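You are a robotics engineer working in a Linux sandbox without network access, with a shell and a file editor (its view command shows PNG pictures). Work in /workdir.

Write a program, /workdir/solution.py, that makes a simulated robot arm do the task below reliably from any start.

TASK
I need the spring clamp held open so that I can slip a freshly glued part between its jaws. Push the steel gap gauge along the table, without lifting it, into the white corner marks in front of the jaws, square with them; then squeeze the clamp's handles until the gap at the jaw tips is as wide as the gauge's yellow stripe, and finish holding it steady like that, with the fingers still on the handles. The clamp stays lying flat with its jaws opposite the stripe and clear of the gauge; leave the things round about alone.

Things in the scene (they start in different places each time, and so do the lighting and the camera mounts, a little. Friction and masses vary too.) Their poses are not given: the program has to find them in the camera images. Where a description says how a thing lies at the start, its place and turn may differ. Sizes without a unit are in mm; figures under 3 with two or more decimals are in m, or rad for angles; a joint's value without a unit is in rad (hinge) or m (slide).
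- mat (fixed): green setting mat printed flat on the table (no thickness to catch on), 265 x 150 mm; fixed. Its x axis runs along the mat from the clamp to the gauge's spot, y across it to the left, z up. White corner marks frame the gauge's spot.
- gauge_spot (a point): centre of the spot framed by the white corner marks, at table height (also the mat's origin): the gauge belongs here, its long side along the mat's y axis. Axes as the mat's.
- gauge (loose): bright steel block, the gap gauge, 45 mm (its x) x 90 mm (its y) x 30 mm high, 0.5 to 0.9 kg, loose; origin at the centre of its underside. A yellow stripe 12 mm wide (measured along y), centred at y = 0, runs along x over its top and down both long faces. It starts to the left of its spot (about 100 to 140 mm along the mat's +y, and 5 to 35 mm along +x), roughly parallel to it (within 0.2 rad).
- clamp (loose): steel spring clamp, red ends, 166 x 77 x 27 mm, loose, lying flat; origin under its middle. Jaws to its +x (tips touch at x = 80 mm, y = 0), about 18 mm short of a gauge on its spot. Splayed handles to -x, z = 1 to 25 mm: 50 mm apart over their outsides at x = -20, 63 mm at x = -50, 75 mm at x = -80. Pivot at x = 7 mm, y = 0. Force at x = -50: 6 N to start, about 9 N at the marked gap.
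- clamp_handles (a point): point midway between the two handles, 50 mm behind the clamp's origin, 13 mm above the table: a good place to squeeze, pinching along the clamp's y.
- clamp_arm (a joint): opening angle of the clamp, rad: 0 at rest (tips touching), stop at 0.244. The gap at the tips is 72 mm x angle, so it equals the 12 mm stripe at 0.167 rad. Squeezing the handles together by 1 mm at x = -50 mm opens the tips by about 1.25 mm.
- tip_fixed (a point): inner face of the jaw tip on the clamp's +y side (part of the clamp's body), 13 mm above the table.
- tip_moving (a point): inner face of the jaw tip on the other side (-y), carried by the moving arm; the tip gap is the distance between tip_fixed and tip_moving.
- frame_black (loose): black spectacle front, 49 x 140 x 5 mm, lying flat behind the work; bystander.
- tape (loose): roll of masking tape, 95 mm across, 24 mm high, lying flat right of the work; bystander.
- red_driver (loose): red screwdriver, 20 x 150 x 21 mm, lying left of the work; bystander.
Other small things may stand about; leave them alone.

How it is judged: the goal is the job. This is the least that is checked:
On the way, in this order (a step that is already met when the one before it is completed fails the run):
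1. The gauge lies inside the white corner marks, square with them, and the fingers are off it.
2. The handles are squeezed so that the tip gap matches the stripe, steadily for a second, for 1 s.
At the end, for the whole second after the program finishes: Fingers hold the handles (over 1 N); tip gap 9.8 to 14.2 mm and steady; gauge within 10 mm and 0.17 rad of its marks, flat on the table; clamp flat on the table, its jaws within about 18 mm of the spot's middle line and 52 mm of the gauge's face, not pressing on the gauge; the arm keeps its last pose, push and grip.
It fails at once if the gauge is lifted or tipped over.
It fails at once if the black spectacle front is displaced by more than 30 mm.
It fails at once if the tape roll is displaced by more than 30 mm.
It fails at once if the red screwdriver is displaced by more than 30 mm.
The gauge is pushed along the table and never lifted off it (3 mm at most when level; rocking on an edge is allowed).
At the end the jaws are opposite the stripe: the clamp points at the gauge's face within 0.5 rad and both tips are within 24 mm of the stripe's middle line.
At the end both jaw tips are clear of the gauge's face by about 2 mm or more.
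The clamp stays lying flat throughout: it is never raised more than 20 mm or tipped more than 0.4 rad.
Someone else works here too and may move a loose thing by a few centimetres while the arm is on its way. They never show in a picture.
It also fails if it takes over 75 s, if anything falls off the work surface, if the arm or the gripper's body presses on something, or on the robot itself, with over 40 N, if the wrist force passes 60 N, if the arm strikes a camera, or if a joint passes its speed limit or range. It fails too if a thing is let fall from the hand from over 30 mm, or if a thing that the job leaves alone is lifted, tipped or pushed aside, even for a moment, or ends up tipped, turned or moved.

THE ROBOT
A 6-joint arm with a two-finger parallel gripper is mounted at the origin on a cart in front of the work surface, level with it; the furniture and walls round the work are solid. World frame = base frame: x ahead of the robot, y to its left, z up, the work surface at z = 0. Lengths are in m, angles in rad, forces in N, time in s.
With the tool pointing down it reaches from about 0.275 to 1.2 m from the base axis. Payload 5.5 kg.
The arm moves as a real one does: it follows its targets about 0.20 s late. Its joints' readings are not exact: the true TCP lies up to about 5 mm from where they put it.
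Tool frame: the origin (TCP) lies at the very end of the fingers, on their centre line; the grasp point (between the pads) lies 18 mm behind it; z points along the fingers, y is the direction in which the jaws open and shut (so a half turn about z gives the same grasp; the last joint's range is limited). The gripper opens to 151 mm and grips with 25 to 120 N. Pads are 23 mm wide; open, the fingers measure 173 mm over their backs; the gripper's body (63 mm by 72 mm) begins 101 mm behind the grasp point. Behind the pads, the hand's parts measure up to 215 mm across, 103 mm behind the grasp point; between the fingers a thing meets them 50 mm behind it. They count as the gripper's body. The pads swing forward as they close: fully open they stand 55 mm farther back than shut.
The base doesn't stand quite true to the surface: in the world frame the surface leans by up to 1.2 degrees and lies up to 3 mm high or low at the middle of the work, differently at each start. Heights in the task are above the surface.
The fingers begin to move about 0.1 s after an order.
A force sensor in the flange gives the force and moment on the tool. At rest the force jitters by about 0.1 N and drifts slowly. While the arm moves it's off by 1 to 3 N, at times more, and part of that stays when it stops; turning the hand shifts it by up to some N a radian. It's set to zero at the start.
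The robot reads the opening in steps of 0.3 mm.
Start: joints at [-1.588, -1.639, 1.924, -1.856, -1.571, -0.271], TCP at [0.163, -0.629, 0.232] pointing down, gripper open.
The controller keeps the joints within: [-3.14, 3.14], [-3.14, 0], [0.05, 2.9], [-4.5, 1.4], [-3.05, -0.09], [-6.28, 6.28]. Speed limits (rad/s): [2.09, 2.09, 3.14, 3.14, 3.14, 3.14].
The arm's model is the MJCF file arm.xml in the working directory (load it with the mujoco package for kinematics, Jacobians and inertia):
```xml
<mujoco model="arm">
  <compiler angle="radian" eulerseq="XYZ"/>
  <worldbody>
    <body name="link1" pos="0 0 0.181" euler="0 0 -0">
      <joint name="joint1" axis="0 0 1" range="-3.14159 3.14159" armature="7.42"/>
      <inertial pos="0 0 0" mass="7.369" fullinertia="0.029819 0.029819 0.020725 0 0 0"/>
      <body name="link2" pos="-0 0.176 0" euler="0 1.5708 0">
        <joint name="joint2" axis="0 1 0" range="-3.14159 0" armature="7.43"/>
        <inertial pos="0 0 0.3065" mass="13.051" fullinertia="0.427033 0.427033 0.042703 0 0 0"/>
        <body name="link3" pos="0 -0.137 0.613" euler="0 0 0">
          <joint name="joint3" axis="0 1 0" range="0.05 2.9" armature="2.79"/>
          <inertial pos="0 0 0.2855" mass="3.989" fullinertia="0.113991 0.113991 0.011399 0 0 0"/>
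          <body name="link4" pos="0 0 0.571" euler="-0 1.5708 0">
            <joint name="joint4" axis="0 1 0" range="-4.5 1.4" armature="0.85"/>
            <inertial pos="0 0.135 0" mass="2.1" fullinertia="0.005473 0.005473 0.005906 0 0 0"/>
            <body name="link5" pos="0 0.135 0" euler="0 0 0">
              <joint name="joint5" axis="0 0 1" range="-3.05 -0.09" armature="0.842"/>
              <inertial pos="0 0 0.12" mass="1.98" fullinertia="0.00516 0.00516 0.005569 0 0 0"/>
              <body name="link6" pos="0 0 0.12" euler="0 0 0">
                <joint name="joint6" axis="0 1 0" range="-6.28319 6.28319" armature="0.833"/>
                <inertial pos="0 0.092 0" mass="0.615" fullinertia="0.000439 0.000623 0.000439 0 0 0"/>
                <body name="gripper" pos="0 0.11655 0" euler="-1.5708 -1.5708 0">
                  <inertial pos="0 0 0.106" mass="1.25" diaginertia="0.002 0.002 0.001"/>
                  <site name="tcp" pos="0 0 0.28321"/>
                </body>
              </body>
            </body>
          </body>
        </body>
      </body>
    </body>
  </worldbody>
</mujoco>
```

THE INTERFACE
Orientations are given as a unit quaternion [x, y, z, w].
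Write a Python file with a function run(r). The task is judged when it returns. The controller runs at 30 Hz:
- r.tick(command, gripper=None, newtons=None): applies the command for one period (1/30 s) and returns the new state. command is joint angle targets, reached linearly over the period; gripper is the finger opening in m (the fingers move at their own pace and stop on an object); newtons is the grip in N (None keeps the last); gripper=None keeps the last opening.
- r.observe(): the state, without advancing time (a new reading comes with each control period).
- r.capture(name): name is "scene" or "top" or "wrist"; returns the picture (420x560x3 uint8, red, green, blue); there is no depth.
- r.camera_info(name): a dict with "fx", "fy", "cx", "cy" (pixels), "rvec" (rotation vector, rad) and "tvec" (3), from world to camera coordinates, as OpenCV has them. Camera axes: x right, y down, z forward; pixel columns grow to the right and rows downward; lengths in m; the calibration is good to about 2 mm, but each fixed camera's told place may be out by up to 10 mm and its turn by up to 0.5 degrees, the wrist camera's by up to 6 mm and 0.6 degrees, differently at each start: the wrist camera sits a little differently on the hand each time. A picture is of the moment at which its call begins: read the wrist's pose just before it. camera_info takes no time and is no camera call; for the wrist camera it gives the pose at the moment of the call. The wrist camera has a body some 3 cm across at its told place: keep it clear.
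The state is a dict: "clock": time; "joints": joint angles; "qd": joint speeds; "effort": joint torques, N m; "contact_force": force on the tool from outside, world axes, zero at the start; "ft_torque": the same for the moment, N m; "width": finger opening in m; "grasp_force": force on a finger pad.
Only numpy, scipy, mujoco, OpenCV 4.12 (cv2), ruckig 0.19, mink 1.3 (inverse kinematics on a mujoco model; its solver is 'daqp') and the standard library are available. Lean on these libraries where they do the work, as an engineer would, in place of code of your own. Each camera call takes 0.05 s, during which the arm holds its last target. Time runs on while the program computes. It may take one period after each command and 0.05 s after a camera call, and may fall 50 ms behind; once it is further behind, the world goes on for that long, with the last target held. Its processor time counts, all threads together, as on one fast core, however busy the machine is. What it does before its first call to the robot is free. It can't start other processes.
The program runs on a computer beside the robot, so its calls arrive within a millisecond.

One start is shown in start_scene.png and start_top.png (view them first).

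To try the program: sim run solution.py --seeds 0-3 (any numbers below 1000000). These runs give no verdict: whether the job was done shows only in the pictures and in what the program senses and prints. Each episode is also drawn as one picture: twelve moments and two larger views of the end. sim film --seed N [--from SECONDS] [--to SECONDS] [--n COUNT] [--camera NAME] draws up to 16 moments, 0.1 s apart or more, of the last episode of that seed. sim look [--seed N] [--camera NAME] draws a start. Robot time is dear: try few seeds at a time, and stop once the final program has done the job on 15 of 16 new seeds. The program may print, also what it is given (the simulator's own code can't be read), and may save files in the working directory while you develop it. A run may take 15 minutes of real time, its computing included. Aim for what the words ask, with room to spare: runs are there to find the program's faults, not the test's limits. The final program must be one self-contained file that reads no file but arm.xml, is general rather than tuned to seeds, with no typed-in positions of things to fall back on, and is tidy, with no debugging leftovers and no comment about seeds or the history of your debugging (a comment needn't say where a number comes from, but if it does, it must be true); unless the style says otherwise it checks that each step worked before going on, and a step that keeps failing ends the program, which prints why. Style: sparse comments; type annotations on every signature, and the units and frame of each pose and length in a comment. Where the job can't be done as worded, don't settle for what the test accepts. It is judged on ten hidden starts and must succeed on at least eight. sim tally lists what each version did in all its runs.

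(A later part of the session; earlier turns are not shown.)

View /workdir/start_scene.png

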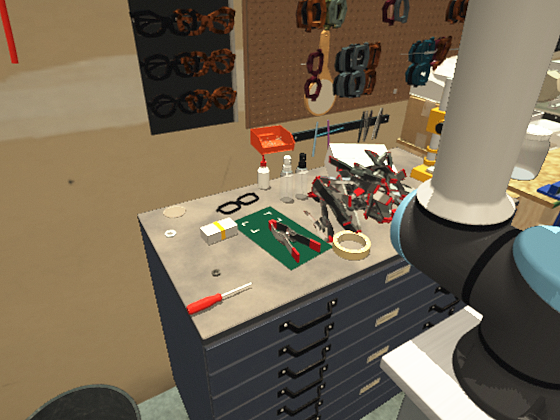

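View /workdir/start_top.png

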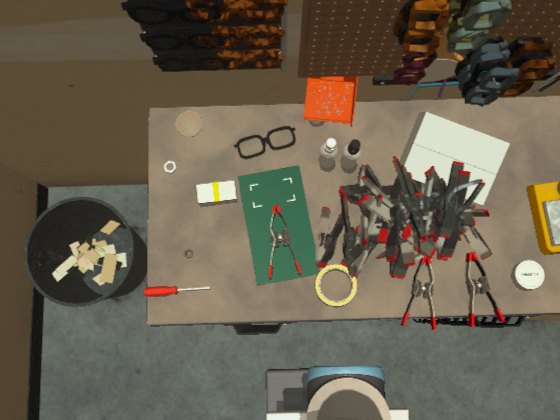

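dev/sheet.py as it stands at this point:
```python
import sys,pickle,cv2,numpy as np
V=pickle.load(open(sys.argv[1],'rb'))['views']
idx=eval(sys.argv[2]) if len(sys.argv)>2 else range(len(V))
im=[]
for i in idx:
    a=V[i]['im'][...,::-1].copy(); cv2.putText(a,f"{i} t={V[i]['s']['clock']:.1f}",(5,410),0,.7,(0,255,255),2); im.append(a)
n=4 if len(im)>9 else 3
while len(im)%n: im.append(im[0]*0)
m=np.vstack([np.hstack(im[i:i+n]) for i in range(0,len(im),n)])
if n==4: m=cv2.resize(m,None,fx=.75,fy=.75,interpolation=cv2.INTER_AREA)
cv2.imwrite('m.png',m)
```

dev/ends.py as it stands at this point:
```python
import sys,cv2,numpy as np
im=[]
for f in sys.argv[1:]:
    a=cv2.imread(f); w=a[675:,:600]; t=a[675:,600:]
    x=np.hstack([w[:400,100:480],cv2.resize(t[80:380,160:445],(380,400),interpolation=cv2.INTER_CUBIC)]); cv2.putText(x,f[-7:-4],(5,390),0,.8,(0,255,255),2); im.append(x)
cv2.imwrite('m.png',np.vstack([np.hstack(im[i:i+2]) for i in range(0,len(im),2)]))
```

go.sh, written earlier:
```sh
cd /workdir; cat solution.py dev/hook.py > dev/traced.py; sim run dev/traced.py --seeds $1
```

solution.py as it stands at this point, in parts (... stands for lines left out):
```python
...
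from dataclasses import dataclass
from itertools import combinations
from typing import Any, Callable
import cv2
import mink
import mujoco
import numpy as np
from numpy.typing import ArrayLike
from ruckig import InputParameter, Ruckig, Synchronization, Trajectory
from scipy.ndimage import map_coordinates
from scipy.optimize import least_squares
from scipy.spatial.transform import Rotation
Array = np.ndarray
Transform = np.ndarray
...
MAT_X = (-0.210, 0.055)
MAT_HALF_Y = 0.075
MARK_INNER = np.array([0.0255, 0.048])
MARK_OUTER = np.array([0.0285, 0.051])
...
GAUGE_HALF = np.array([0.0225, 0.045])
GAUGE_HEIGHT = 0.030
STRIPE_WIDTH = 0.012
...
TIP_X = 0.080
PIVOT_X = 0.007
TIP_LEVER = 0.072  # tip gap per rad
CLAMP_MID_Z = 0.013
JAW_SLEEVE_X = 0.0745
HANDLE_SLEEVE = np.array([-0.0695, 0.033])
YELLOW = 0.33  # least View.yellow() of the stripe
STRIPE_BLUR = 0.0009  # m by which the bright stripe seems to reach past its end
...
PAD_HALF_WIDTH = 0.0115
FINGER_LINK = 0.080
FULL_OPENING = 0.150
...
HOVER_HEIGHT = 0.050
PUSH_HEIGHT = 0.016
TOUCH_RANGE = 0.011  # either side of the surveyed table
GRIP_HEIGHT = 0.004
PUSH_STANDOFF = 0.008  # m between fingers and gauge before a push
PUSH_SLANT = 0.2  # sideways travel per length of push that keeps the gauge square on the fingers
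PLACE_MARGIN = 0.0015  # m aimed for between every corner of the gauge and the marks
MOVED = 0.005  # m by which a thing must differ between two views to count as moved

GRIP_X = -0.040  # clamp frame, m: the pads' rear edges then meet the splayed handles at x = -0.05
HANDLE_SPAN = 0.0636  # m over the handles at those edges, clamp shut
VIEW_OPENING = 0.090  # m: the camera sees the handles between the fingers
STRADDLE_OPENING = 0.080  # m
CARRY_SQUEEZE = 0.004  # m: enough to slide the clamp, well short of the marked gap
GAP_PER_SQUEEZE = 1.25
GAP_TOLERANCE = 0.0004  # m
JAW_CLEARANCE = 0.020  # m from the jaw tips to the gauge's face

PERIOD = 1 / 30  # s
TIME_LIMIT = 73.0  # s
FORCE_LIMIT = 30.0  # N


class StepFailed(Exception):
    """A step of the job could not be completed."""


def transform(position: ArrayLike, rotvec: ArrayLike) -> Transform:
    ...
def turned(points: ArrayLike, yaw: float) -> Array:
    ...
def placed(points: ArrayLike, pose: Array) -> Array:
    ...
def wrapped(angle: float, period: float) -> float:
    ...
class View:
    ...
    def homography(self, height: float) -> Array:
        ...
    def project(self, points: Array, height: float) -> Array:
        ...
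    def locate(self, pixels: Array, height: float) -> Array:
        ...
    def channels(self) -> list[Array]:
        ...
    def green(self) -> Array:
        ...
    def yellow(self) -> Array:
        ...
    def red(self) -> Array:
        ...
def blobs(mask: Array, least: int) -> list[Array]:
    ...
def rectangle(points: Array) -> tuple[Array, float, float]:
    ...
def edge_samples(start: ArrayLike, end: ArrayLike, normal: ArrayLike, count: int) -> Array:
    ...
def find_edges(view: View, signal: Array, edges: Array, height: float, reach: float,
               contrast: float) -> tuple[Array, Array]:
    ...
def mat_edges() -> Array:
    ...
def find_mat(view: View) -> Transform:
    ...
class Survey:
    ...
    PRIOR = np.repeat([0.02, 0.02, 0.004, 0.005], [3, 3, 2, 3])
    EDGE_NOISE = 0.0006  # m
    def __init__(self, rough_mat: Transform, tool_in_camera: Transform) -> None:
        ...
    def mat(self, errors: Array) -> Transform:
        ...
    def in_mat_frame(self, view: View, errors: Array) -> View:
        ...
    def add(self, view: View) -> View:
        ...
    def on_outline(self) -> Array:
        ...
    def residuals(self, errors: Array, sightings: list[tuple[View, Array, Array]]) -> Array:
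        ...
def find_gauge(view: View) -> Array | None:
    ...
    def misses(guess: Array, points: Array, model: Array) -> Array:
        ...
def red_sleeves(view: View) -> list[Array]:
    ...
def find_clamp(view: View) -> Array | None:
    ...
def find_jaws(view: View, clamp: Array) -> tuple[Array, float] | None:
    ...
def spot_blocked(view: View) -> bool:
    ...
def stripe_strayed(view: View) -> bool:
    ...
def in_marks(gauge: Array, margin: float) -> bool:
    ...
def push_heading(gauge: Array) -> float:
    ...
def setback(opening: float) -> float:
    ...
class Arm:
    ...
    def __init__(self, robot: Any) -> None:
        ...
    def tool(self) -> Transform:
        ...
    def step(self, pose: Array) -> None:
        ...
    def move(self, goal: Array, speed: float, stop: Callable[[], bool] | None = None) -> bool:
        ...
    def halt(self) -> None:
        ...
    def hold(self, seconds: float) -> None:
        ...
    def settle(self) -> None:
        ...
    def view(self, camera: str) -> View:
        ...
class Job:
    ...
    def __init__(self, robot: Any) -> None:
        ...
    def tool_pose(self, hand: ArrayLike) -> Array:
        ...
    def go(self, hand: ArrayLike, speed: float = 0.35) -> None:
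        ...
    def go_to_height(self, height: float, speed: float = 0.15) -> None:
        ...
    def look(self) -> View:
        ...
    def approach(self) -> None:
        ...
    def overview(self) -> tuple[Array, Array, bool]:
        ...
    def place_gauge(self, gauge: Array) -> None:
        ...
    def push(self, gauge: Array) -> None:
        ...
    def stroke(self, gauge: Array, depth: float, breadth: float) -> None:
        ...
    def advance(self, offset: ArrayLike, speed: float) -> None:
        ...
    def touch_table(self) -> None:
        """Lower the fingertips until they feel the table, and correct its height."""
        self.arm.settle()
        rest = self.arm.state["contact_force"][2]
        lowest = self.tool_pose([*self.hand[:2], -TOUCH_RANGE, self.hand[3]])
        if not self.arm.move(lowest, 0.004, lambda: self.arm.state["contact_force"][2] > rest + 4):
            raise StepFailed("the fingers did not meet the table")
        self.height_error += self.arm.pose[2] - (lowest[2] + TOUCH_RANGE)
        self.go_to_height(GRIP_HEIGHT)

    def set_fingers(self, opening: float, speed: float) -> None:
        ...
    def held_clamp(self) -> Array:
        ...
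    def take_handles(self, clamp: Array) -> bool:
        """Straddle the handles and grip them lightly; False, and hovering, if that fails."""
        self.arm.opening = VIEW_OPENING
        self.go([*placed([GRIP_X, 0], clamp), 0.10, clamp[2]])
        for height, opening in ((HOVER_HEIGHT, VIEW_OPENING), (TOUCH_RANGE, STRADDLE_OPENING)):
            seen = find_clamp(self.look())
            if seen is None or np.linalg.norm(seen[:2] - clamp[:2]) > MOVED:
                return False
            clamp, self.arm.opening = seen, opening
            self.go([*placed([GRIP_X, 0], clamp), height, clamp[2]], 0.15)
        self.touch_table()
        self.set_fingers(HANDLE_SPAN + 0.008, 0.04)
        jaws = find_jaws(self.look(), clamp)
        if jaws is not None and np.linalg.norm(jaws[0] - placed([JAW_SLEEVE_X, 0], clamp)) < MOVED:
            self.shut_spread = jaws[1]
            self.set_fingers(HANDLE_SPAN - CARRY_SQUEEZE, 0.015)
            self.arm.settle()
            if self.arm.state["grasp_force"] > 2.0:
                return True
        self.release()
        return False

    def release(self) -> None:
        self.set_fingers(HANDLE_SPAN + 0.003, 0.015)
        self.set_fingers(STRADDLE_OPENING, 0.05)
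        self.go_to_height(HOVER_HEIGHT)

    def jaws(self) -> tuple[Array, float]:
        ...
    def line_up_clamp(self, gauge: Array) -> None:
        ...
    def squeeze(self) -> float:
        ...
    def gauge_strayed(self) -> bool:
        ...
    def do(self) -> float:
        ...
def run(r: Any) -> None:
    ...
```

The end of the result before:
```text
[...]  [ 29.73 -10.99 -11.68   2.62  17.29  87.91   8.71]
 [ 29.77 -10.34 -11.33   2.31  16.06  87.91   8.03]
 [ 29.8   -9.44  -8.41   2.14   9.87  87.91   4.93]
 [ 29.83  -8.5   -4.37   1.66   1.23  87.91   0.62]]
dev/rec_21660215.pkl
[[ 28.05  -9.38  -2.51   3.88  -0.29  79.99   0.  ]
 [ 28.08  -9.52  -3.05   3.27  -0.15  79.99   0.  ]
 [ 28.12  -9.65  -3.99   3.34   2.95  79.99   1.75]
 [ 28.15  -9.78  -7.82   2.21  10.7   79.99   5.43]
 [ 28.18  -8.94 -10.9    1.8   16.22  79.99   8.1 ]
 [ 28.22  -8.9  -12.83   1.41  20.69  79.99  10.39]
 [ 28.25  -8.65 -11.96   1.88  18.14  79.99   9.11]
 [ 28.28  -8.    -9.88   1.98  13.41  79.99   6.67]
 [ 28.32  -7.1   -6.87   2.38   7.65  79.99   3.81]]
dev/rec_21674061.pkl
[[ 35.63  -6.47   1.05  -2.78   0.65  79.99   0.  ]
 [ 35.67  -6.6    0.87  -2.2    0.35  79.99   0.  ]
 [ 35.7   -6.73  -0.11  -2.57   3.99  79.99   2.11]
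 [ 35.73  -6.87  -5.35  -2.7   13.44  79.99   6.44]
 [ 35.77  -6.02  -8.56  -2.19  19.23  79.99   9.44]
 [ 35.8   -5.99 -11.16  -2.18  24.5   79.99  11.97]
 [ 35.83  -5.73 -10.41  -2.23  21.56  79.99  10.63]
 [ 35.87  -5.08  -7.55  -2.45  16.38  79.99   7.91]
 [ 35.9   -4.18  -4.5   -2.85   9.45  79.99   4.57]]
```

```bash
cd /workdir; python - <<'E'
import pickle,sys
from solution import *
V=pickle.load(open('dev/rec_21746686.pkl','rb'))['views']
ims=[]
for d in (V[0],V[1],V[-2]):
    G=np.array([[0,-.0004,.02],[-.0004,0,.06],[0,0,.02],[0,0,1]])
    a=cv2.warpPerspective(d['im'][...,::-1],d['K']@np.linalg.inv(d['T'])[:3]@G,(600,750),flags=cv2.INTER_CUBIC|cv2.WARP_INVERSE_MAP)
    px=lambda x,y:(int((.06-y)/.0004),int((.02-x)/.0004))
    cv2.rectangle(a,px(-.155,-.0435),px(-.178,-.0545),(0,255,255),1)
    cv2.rectangle(a,px(-.147,-.0375),px(-.170,-.0485),(255,255,0),1)
    ims.append(a); print(d['T'][:3,3])
cv2.imwrite('m.png',np.hstack(ims))
E
sim film --seed 115 --from 24.6 --to 27 --n 4 --camera wrist
```

View /workdir/m.png

```text
[-0.01170858  0.00776722  0.43813393]
[-0.07431276  0.01537342  0.3500548 ]
[-0.08323145 -0.01826304  0.30988598]
picture: /workdir/pics/part_2_115.png
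```

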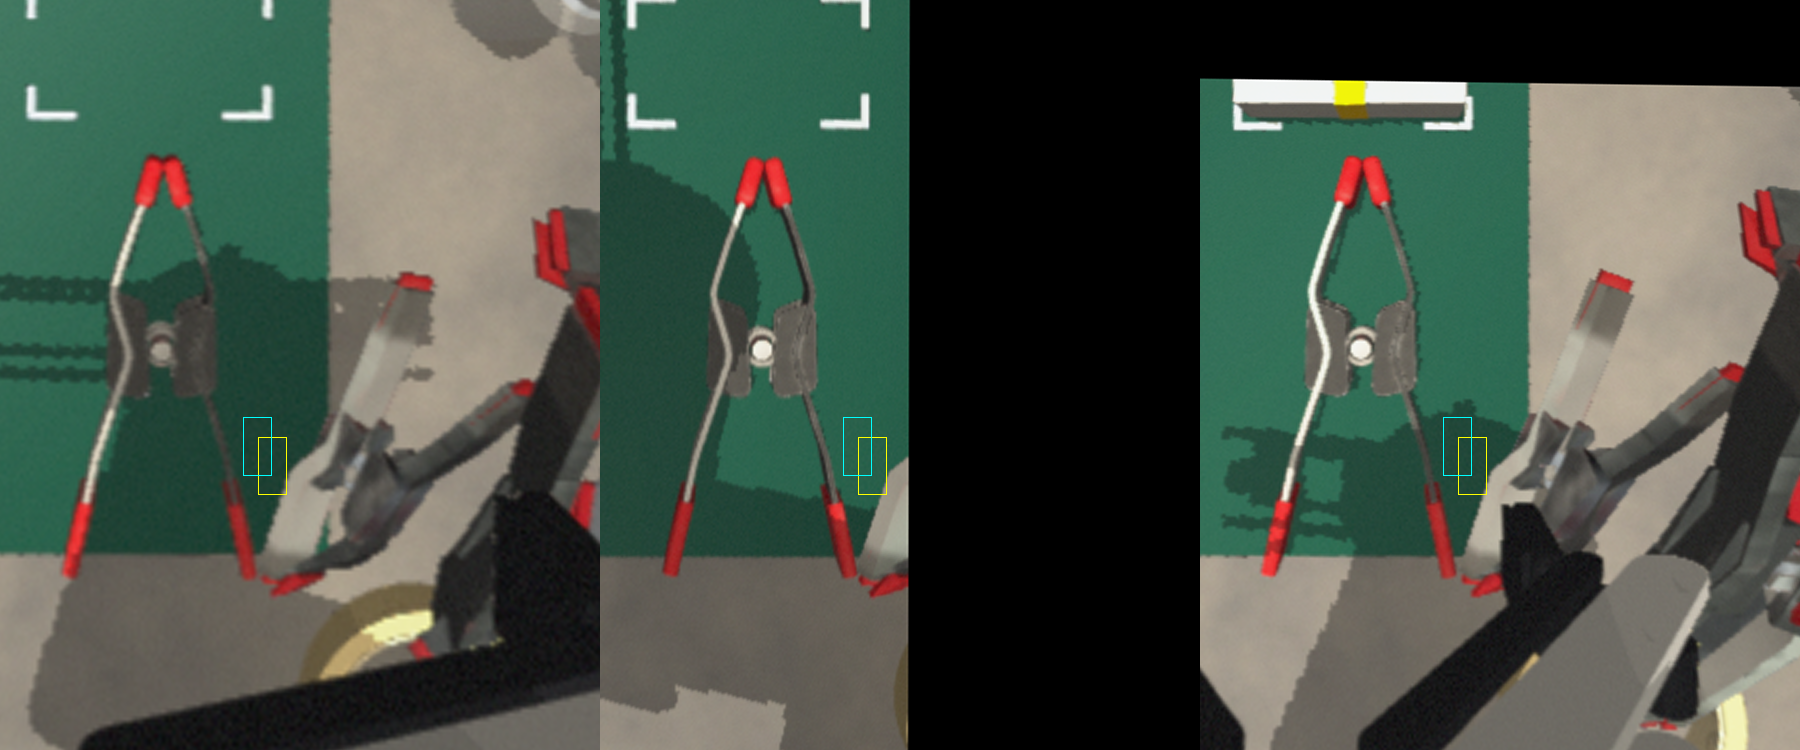

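```bash
cd /workdir; python - <<'E'
s=open('solution.py').read()
def rep(a,b):
    global s
    assert s.count(a)==1,a
    s=s.replace(a,b)
i=s.index("GRIP_X = "); j=s.index("CARRY_SQUEEZE =")
s=s[:i]+'''# Clamp frame, m. A narrow grip well forward on the handles keeps the fingers clear of clutter.
GRIP_X = -0.030
HANDLE_SPAN = 0.0595  # over the shut clamp's handles, at the pads' rear edges
STRADDLE_OPENING = HANDLE_SPAN + 0.009
VIEW_X = -0.045  # from here and with this opening the camera sees the handles between the fingers
VIEW_OPENING = 0.090

'''+s[j:]
rep("GAP_PER_SQUEEZE = 1.25","GAP_PER_SQUEEZE = TIP_LEVER / (PIVOT_X - GRIP_X + PAD_HALF_WIDTH)")
rep("FORCE_LIMIT = 30.0","FORCE_LIMIT = 40.0")
rep("lowest, 0.004,","lowest, 0.003,")
i=s.index("        self.go([*placed([GRIP_X, 0], clamp), 0.10"); j=s.index("        jaws = find_jaws(self.look(), clamp)")
s=s[:i]+'''        for height in (0.10, HOVER_HEIGHT):
            self.go([*placed([VIEW_X, 0], clamp), height, clamp[2]])
            seen = find_clamp(self.look())
            if seen is None or np.linalg.norm(seen[:2] - clamp[:2]) > MOVED:
                return False
            clamp = seen
        self.arm.opening = STRADDLE_OPENING
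        self.go([*placed([GRIP_X, 0], clamp), 0.040, clamp[2]])
        self.go_to_height(TOUCH_RANGE, 0.06)
        self.touch_table()
'''+s[j:]
rep('''        self.set_fingers(HANDLE_SPAN + 0.003, 0.015)
        self.set_fingers(STRADDLE_OPENING, 0.05)
''','''        self.set_fingers(STRADDLE_OPENING, 0.015)
        self.arm.settle()
''')
open('solution.py','w').write(s)
E
bash dev/go.sh 115 | tail -14; python - <<'E'
import pickle,glob,os,numpy as np
np.set_printoptions(precision=1,suppress=True,linewidth=160)
f=max(glob.glob('dev/rec_*'),key=os.path.getmtime); L=pickle.load(open(f,'rb')); l=np.array(L['log'])
x=l[:,[0,3,7,8,9,10,11]]*[1,1e3,1,1,1,1e3,1]
print(x[(x[:,0]>24.6)&(x[:,0]<32)][::9])
E
python dev/sheet.py $(ls -t dev/rec_*|head -1) "[-9,-8,-7,-6,-5,-1]"
```

View /workdir/m.png

```text
    21.6 find_gauge [-0.1 -0.5 -0.1]
    21.6 find_clamp [-126.6   -4.9  -12.1]
    23.6 find_clamp [-126.3   -3.9   -6.4]
    24.7 find_clamp [-126.3   -3.8   -6. ]
    30.5 jaws [-45.3  -4.4] 3.98 w 55.5 F 8.0 [ 2.7 -2.3 -1.4] h 5.0 s0 10.85
    31.1 jaws [-42.7  -0.7] 3.97 w 55.5 F 8.0 [ 2.2 -2.2 -0.7] h 5.0 s0 10.85
    31.4 jaws [-42.6  -0.6] 3.96 w 55.5 F 8.0 [ 2.5 -2.2 -1.2] h 5.0 s0 10.85
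    32.3 jaws [-41.6  -0.6] 11.41 w 50.1 F 10.3 [ 2.  -1.8 -0.9] h 5.0 s0 10.85
    32.7 jaws [-41.5  -0.6] 11.9 w 49.7 F 10.5 [ 2.2 -2.2 -1.3] h 5.0 s0 10.85
    34.5 jaws [-41.5  -0.6] 11.9 w 49.7 F 10.5 [ 2.3 -1.9 -1.1] h 5.0 s0 10.85
    Gauge in its marks; holding the clamp with a tip gap of 11.9 mm.
    dev/rec_21762923.pkl [ 8.  -2.5 -5.1 -3.1 11.6  2.3 -0.6 -1.  -7.1  3.2  3.9]
seed 115 drawn, picture: /workdir/pics/film_30_115.png
1 run
[[24.6 33.1  2.2 -2.1 -0.2 90.1  0. ]
 [25.  29.6  1.6 -2.6  0.1 68.5  0. ]
 [25.3 25.   2.1 -2.2  0.5 68.5  0. ]
 [25.6  7.1  1.2 -2.3  0.3 68.5  0. ]
 [25.9  0.1  2.4 -2.7 -0.4 68.5  0. ]
 [26.2  0.   2.6 -2.4 -0.1 68.5  0. ]
 [26.5 -0.9  2.3 -2.2  0.  68.5  0. ]
 [26.8 -1.8  2.2 -2.2  0.1 68.5  0. ]
 [27.1 -2.7  2.2 -1.8 -0.  68.5  0. ]
 [27.4 -3.6  2.6 -2.3  0.3 68.5  0. ]
 [27.7 -4.5  2.5 -2.3  0.3 68.5  0. ]
 [28.  -5.4  2.3 -2.   0.3 68.5  0. ]
 [28.3 -6.3  2.  -2.4  0.3 68.5  0. ]
 [28.6 -3.2  1.8 -2.2 -0.1 68.5  0.1]
 [28.9 -1.9  2.2 -1.7 -0.3 68.5  0. ]
 [29.2 -1.3  2.4 -1.8 -0.2 67.2  0. ]
 [29.5 -0.3  2.2 -2.4 -0.2 62.5  0. ]
 [29.8  0.6  2.7 -2.  -1.3 58.1  6.9]
 [30.1  0.8  2.5 -2.5 -1.5 55.7  8. ]
 [30.4  0.8  2.7 -2.3 -1.4 55.7  8. ]
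 [30.8  0.7  3.  -2.5 -1.5 55.7  8. ]
 [31.1  0.7  2.2 -2.6 -1.2 55.7  8. ]
 [31.5  0.9  2.3 -2.6 -1.2 55.7  8. ]
 [31.8  1.4  2.3 -2.2 -1.1 53.2  9.1]]
```

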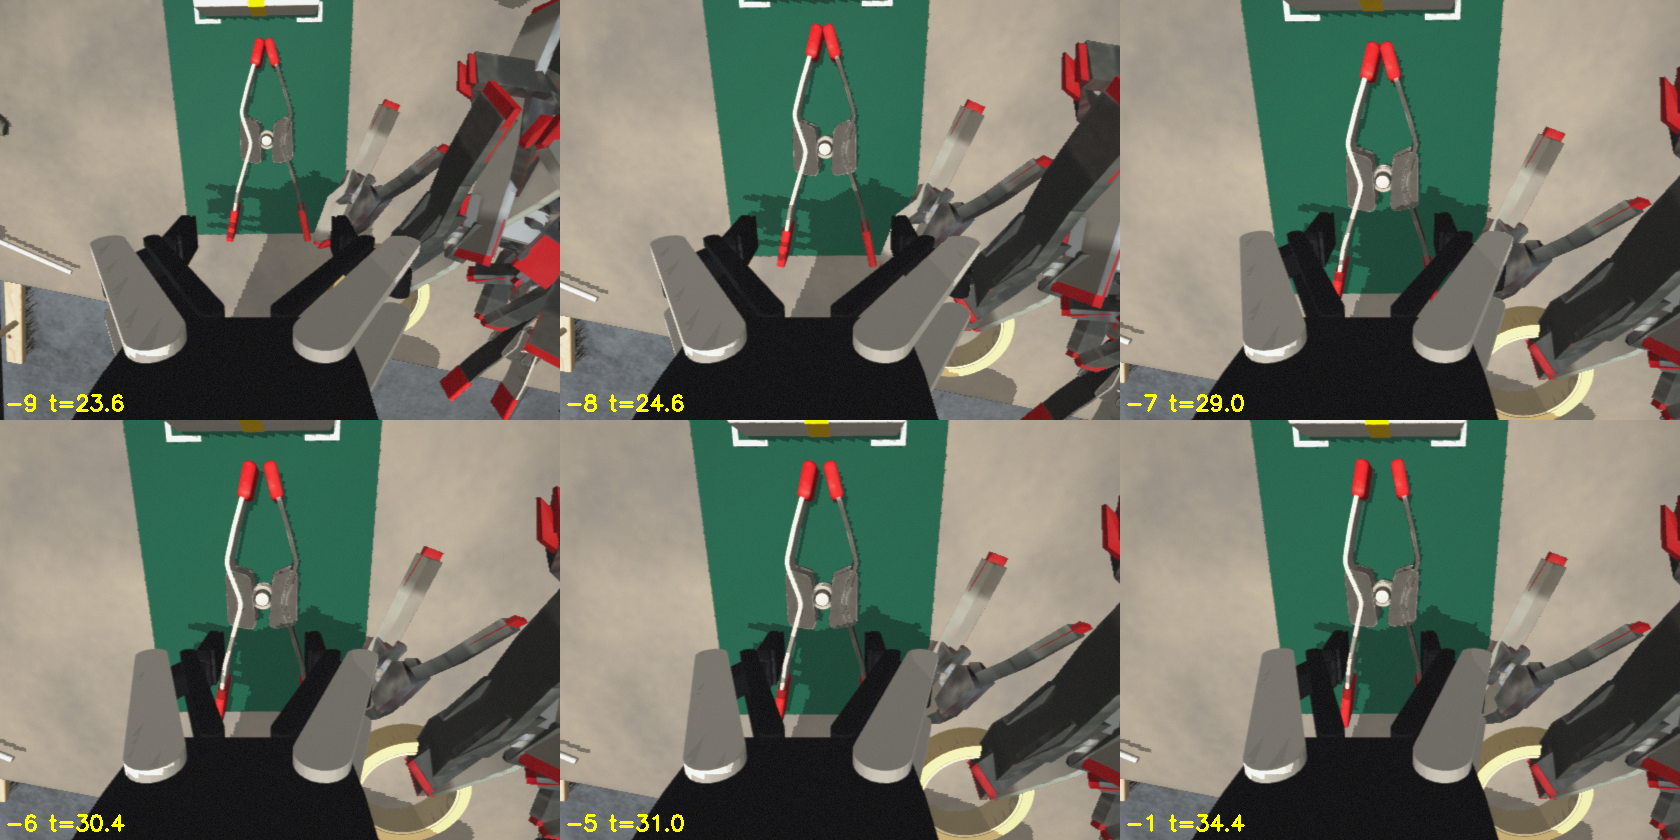

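```bash
cd /workdir; sed -i 's/for height in (0.10, HOVER_HEIGHT):/for height in (0.11, 0.065):/' solution.py; sim run solution.py --seeds 200-215 | grep -v 'printed\|drawn' | paste - - - | sed 's/peaks (forces.*limit)://'; python dev/ends.py pics/film_*_20[0-7].png; cp m.png m1.png; python dev/ends.py pics/film_*_20[89].png pics/film_*_21[0-5].png
```

View /workdir/m1.png

View /workdir/m.png

```text
seed 200: ran (30.48 s)	   {'wrist_N': 13.33, 'joint_speed': 0.63}	    Gauge in its marks; holding the clamp with a tip gap of 11.9 mm.
seed 201: ran (37.55 s)	   {'wrist_N': 16.92, 'joint_speed': 0.65}	    Gauge in its marks; holding the clamp with a tip gap of 12.0 mm.
seed 202: ran (32.65 s)	   {'wrist_N': 17.65, 'joint_speed': 0.66}	    Gauge in its marks; holding the clamp with a tip gap of 12.0 mm.
seed 203: ran (36.17 s)	   {'wrist_N': 15.12, 'joint_speed': 0.67}	    Gauge in its marks; holding the clamp with a tip gap of 11.9 mm.
seed 204: ran (38.05 s)	   {'wrist_N': 16.52, 'joint_speed': 0.68}	    Gauge in its marks; holding the clamp with a tip gap of 11.9 mm.
seed 205: ran (33.62 s)	   {'wrist_N': 16.58, 'joint_speed': 0.68}	    Gauge in its marks; holding the clamp with a tip gap of 12.0 mm.
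seed 206: ran (31.15 s)	   {'wrist_N': 15.23, 'joint_speed': 0.68}	    Gauge in its marks; holding the clamp with a tip gap of 12.0 mm.
seed 207: ran (32.33 s)	   {'wrist_N': 13.9, 'joint_speed': 0.65}	    Gauge in its marks; holding the clamp with a tip gap of 12.0 mm.
seed 208: ran (33.07 s)	   {'wrist_N': 14.24, 'joint_speed': 0.65}	    Gauge in its marks; holding the clamp with a tip gap of 12.0 mm.
seed 209: ran (32.9 s)	   {'wrist_N': 14.06, 'joint_speed': 0.64}	    Gauge in its marks; holding the clamp with a tip gap of 12.0 mm.
seed 210: ran (37.47 s)	   {'wrist_N': 15.03, 'joint_speed': 0.65}	    Gauge in its marks; holding the clamp with a tip gap of 11.9 mm.
seed 211: ran (32.23 s)	   {'wrist_N': 12.67, 'joint_speed': 0.65}	    Gauge in its marks; holding the clamp with a tip gap of 12.0 mm.
seed 212: ran (32.83 s)	   {'wrist_N': 11.87, 'joint_speed': 0.65}	    Gauge in its marks; holding the clamp with a tip gap of 12.0 mm.
seed 213: ran (31.62 s)	   {'wrist_N': 15.01, 'joint_speed': 0.65}	    Gauge in its marks; holding the clamp with a tip gap of 11.9 mm.
seed 214: ran (36.9 s)	   {'wrist_N': 17.11, 'joint_speed': 0.67}	    Gauge in its marks; holding the clamp with a tip gap of 12.0 mm.
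seed 215: ran (36.87 s)	   {'wrist_N': 12.56, 'joint_speed': 0.66}	    Gauge in its marks; holding the clamp with a tip gap of 11.9 mm.
16 run
```

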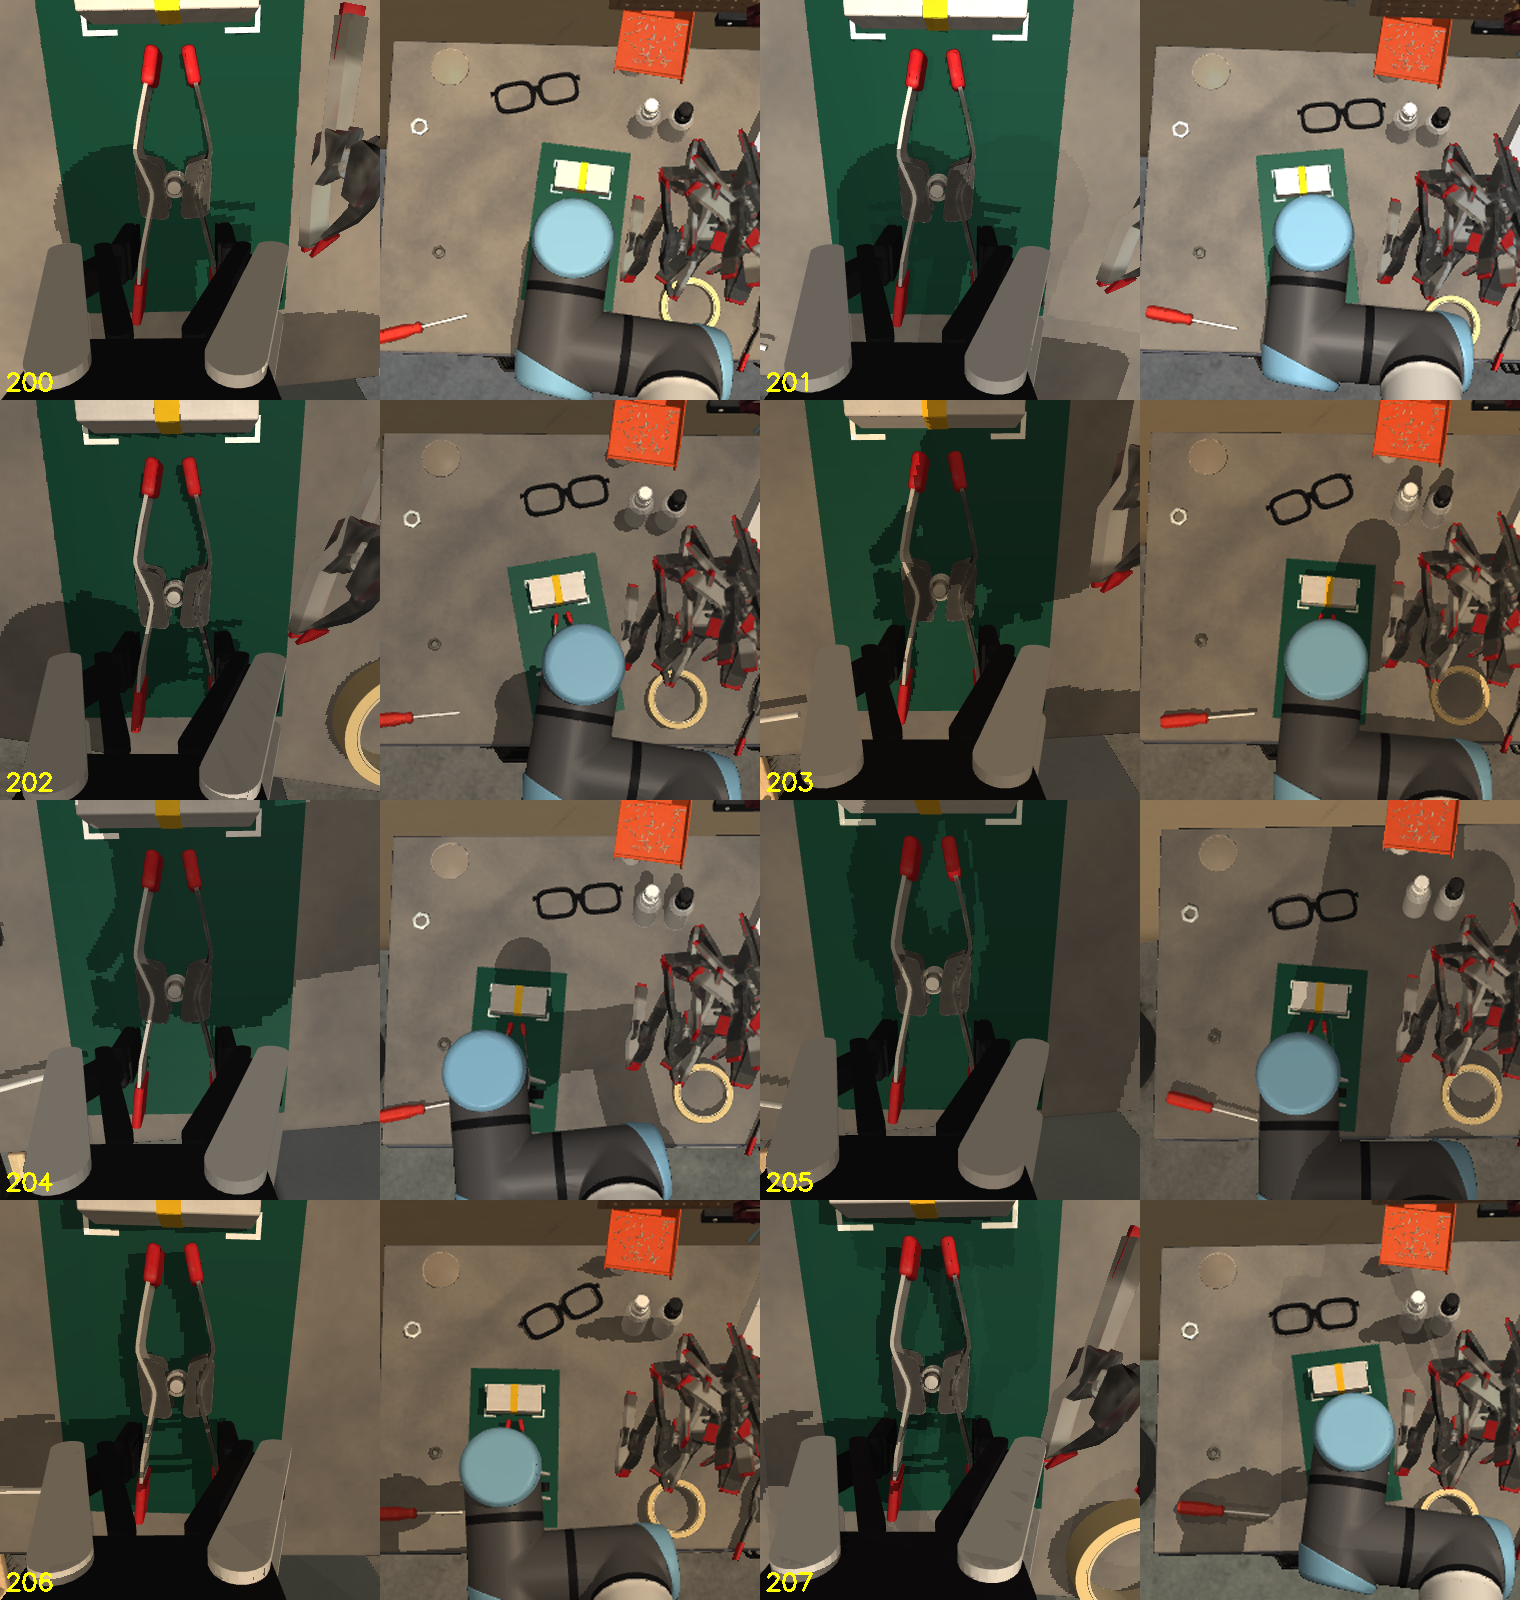

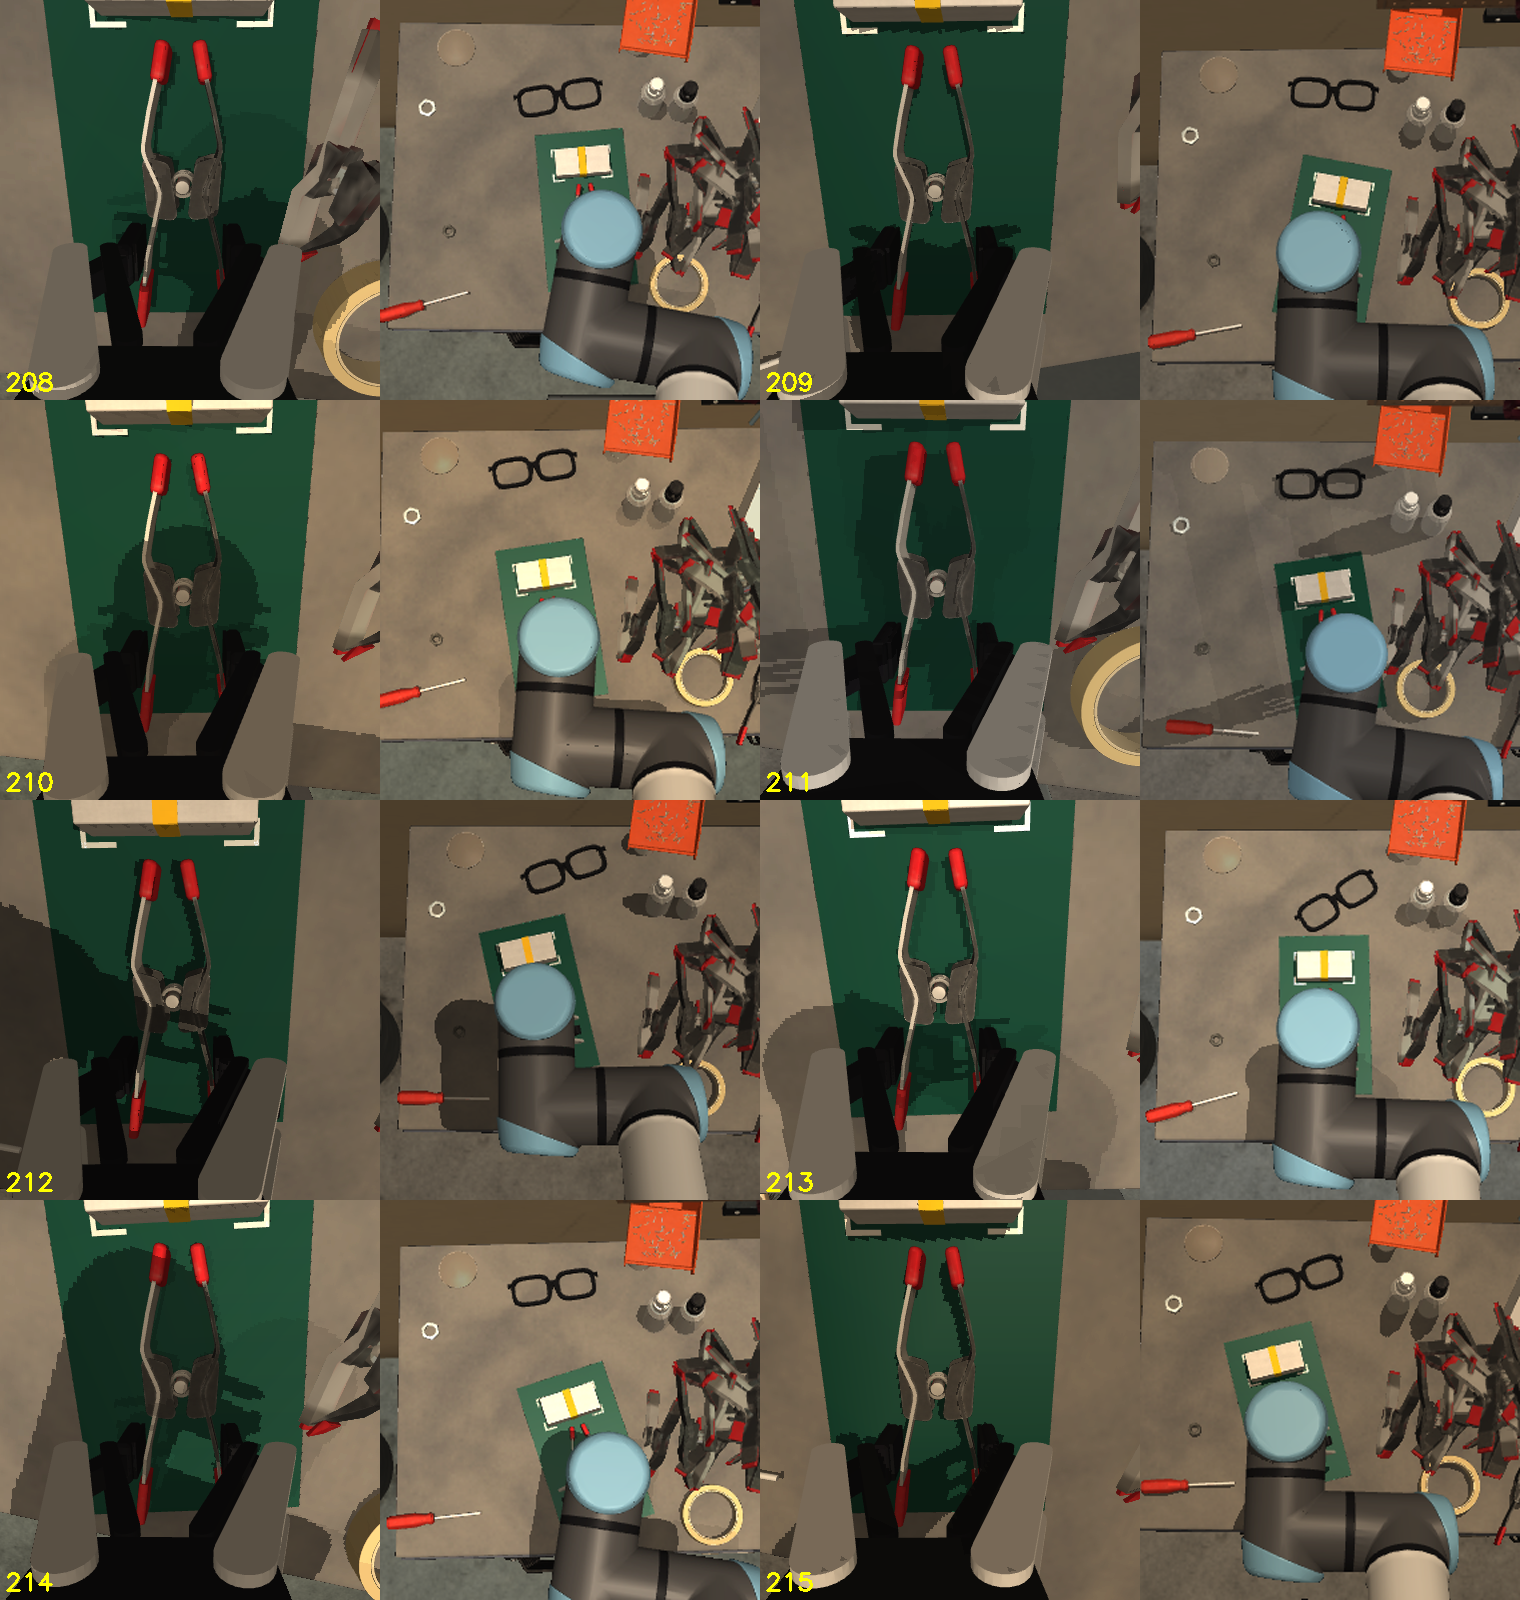

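```bash
cd /workdir; sim tally | tail -15; python - <<'E'
import ast
t=ast.parse(open('solution.py').read())
for n in ast.walk(t):
    if isinstance(n,ast.FunctionDef):
        assert n.returns is not None and all(a.annotation or a.arg=='self' for a in n.args.args),n.name
names=[x.id for x in ast.walk(t) if isinstance(x,ast.Name)]
print('unused:',[n for n in set(names) if n.isupper() and names.count(n)==1])
E
grep -n -i 'seed\|debug\|print(' solution.py; sed -n 44,72p solution.py; rm -f m.png m1.png; rm -rf __pycache__
```

```text
version 1, dev/p0.py: 1 runs, on seeds 1; peak wrist force 0 N, highest fall 0 mm, largest shift of a thing to be left alone 0 mm
version 2, dev/p1.py: 1 runs, on seeds 1; peak wrist force 25 N, highest fall 0 mm, largest shift of a thing to be left alone 0 mm
version 3, dev/traced.py: 1 runs, on seeds 2; peak wrist force 20 N, highest fall 0 mm, largest shift of a thing to be left alone 0 mm
version 4, dev/traced.py: 4 runs, on seeds 3-6; peak wrist force 60 N, highest fall 0 mm, largest shift of a thing to be left alone 0 mm
version 5, dev/traced.py: 3 runs, on seeds 3,7-8; peak wrist force 19 N, highest fall 0 mm, largest shift of a thing to be left alone 0 mm
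version 6, dev/traced.py: 1 runs, on seeds 9; peak wrist force 20 N, highest fall 0 mm, largest shift of a thing to be left alone 0 mm
version 7, dev/traced.py: 1 runs, on seeds 10; peak wrist force 24 N, highest fall 0 mm, largest shift of a thing to be left alone 0 mm
version 8, solution.py: 16 runs, on seeds 100-115; peak wrist force 34 N, highest fall 0 mm, largest shift of a thing to be left alone 0 mm
version 9, dev/traced.py: 1 runs, on seeds 115; peak wrist force 36 N, highest fall 0 mm, largest shift of a thing to be left alone 0 mm
version 10, dev/traced.py: 1 runs, on seeds 115; peak wrist force 12 N, highest fall 0 mm, largest shift of a thing to be left alone 0 mm
version 11, solution.py as it stands: 16 runs, on seeds 200-215; peak wrist force 18 N, highest fall 0 mm, largest shift of a thing to be left alone 0 mm
unused: ['PRIOR', 'EDGE_NOISE']
691:        print(f"Gauge in its marks; holding the clamp with a tip gap of {gap * 1000:.1f} mm.")
693:        print(f"Stopped: {failure}.")
STRIPE_BLUR = 0.0009  # m by which the bright stripe seems to reach past its end

# Gripper, m.
PAD_HALF_WIDTH = 0.0115
FINGER_LINK = 0.080
FULL_OPENING = 0.150

# Heights of the fingertips above the table, m.
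HOVER_HEIGHT = 0.050
PUSH_HEIGHT = 0.016
TOUCH_RANGE = 0.011  # either side of the surveyed table
GRIP_HEIGHT = 0.004

PUSH_STANDOFF = 0.008  # m between fingers and gauge before a push
PUSH_SLANT = 0.2  # sideways travel per length of push that keeps the gauge square on the fingers
PLACE_MARGIN = 0.0015  # m aimed for between every corner of the gauge and the marks
MOVED = 0.005  # m by which a thing must differ between two views to count as moved

# Clamp frame, m. A narrow grip well forward on the handles keeps the fingers clear of clutter.
GRIP_X = -0.030
HANDLE_SPAN = 0.0595  # over the shut clamp's handles, at the pads' rear edges
STRADDLE_OPENING = HANDLE_SPAN + 0.009
VIEW_X = -0.045  # from here and with this opening the camera sees the handles between the fingers
VIEW_OPENING = 0.090

CARRY_SQUEEZE = 0.004  # m: enough to slide the clamp, well short of the marked gap
GAP_PER_SQUEEZE = TIP_LEVER / (PIVOT_X - GRIP_X + PAD_HALF_WIDTH)
GAP_TOLERANCE = 0.0004  # m
JAW_CLEARANCE = 0.020  # m from the jaw tips to the gauge's face
```

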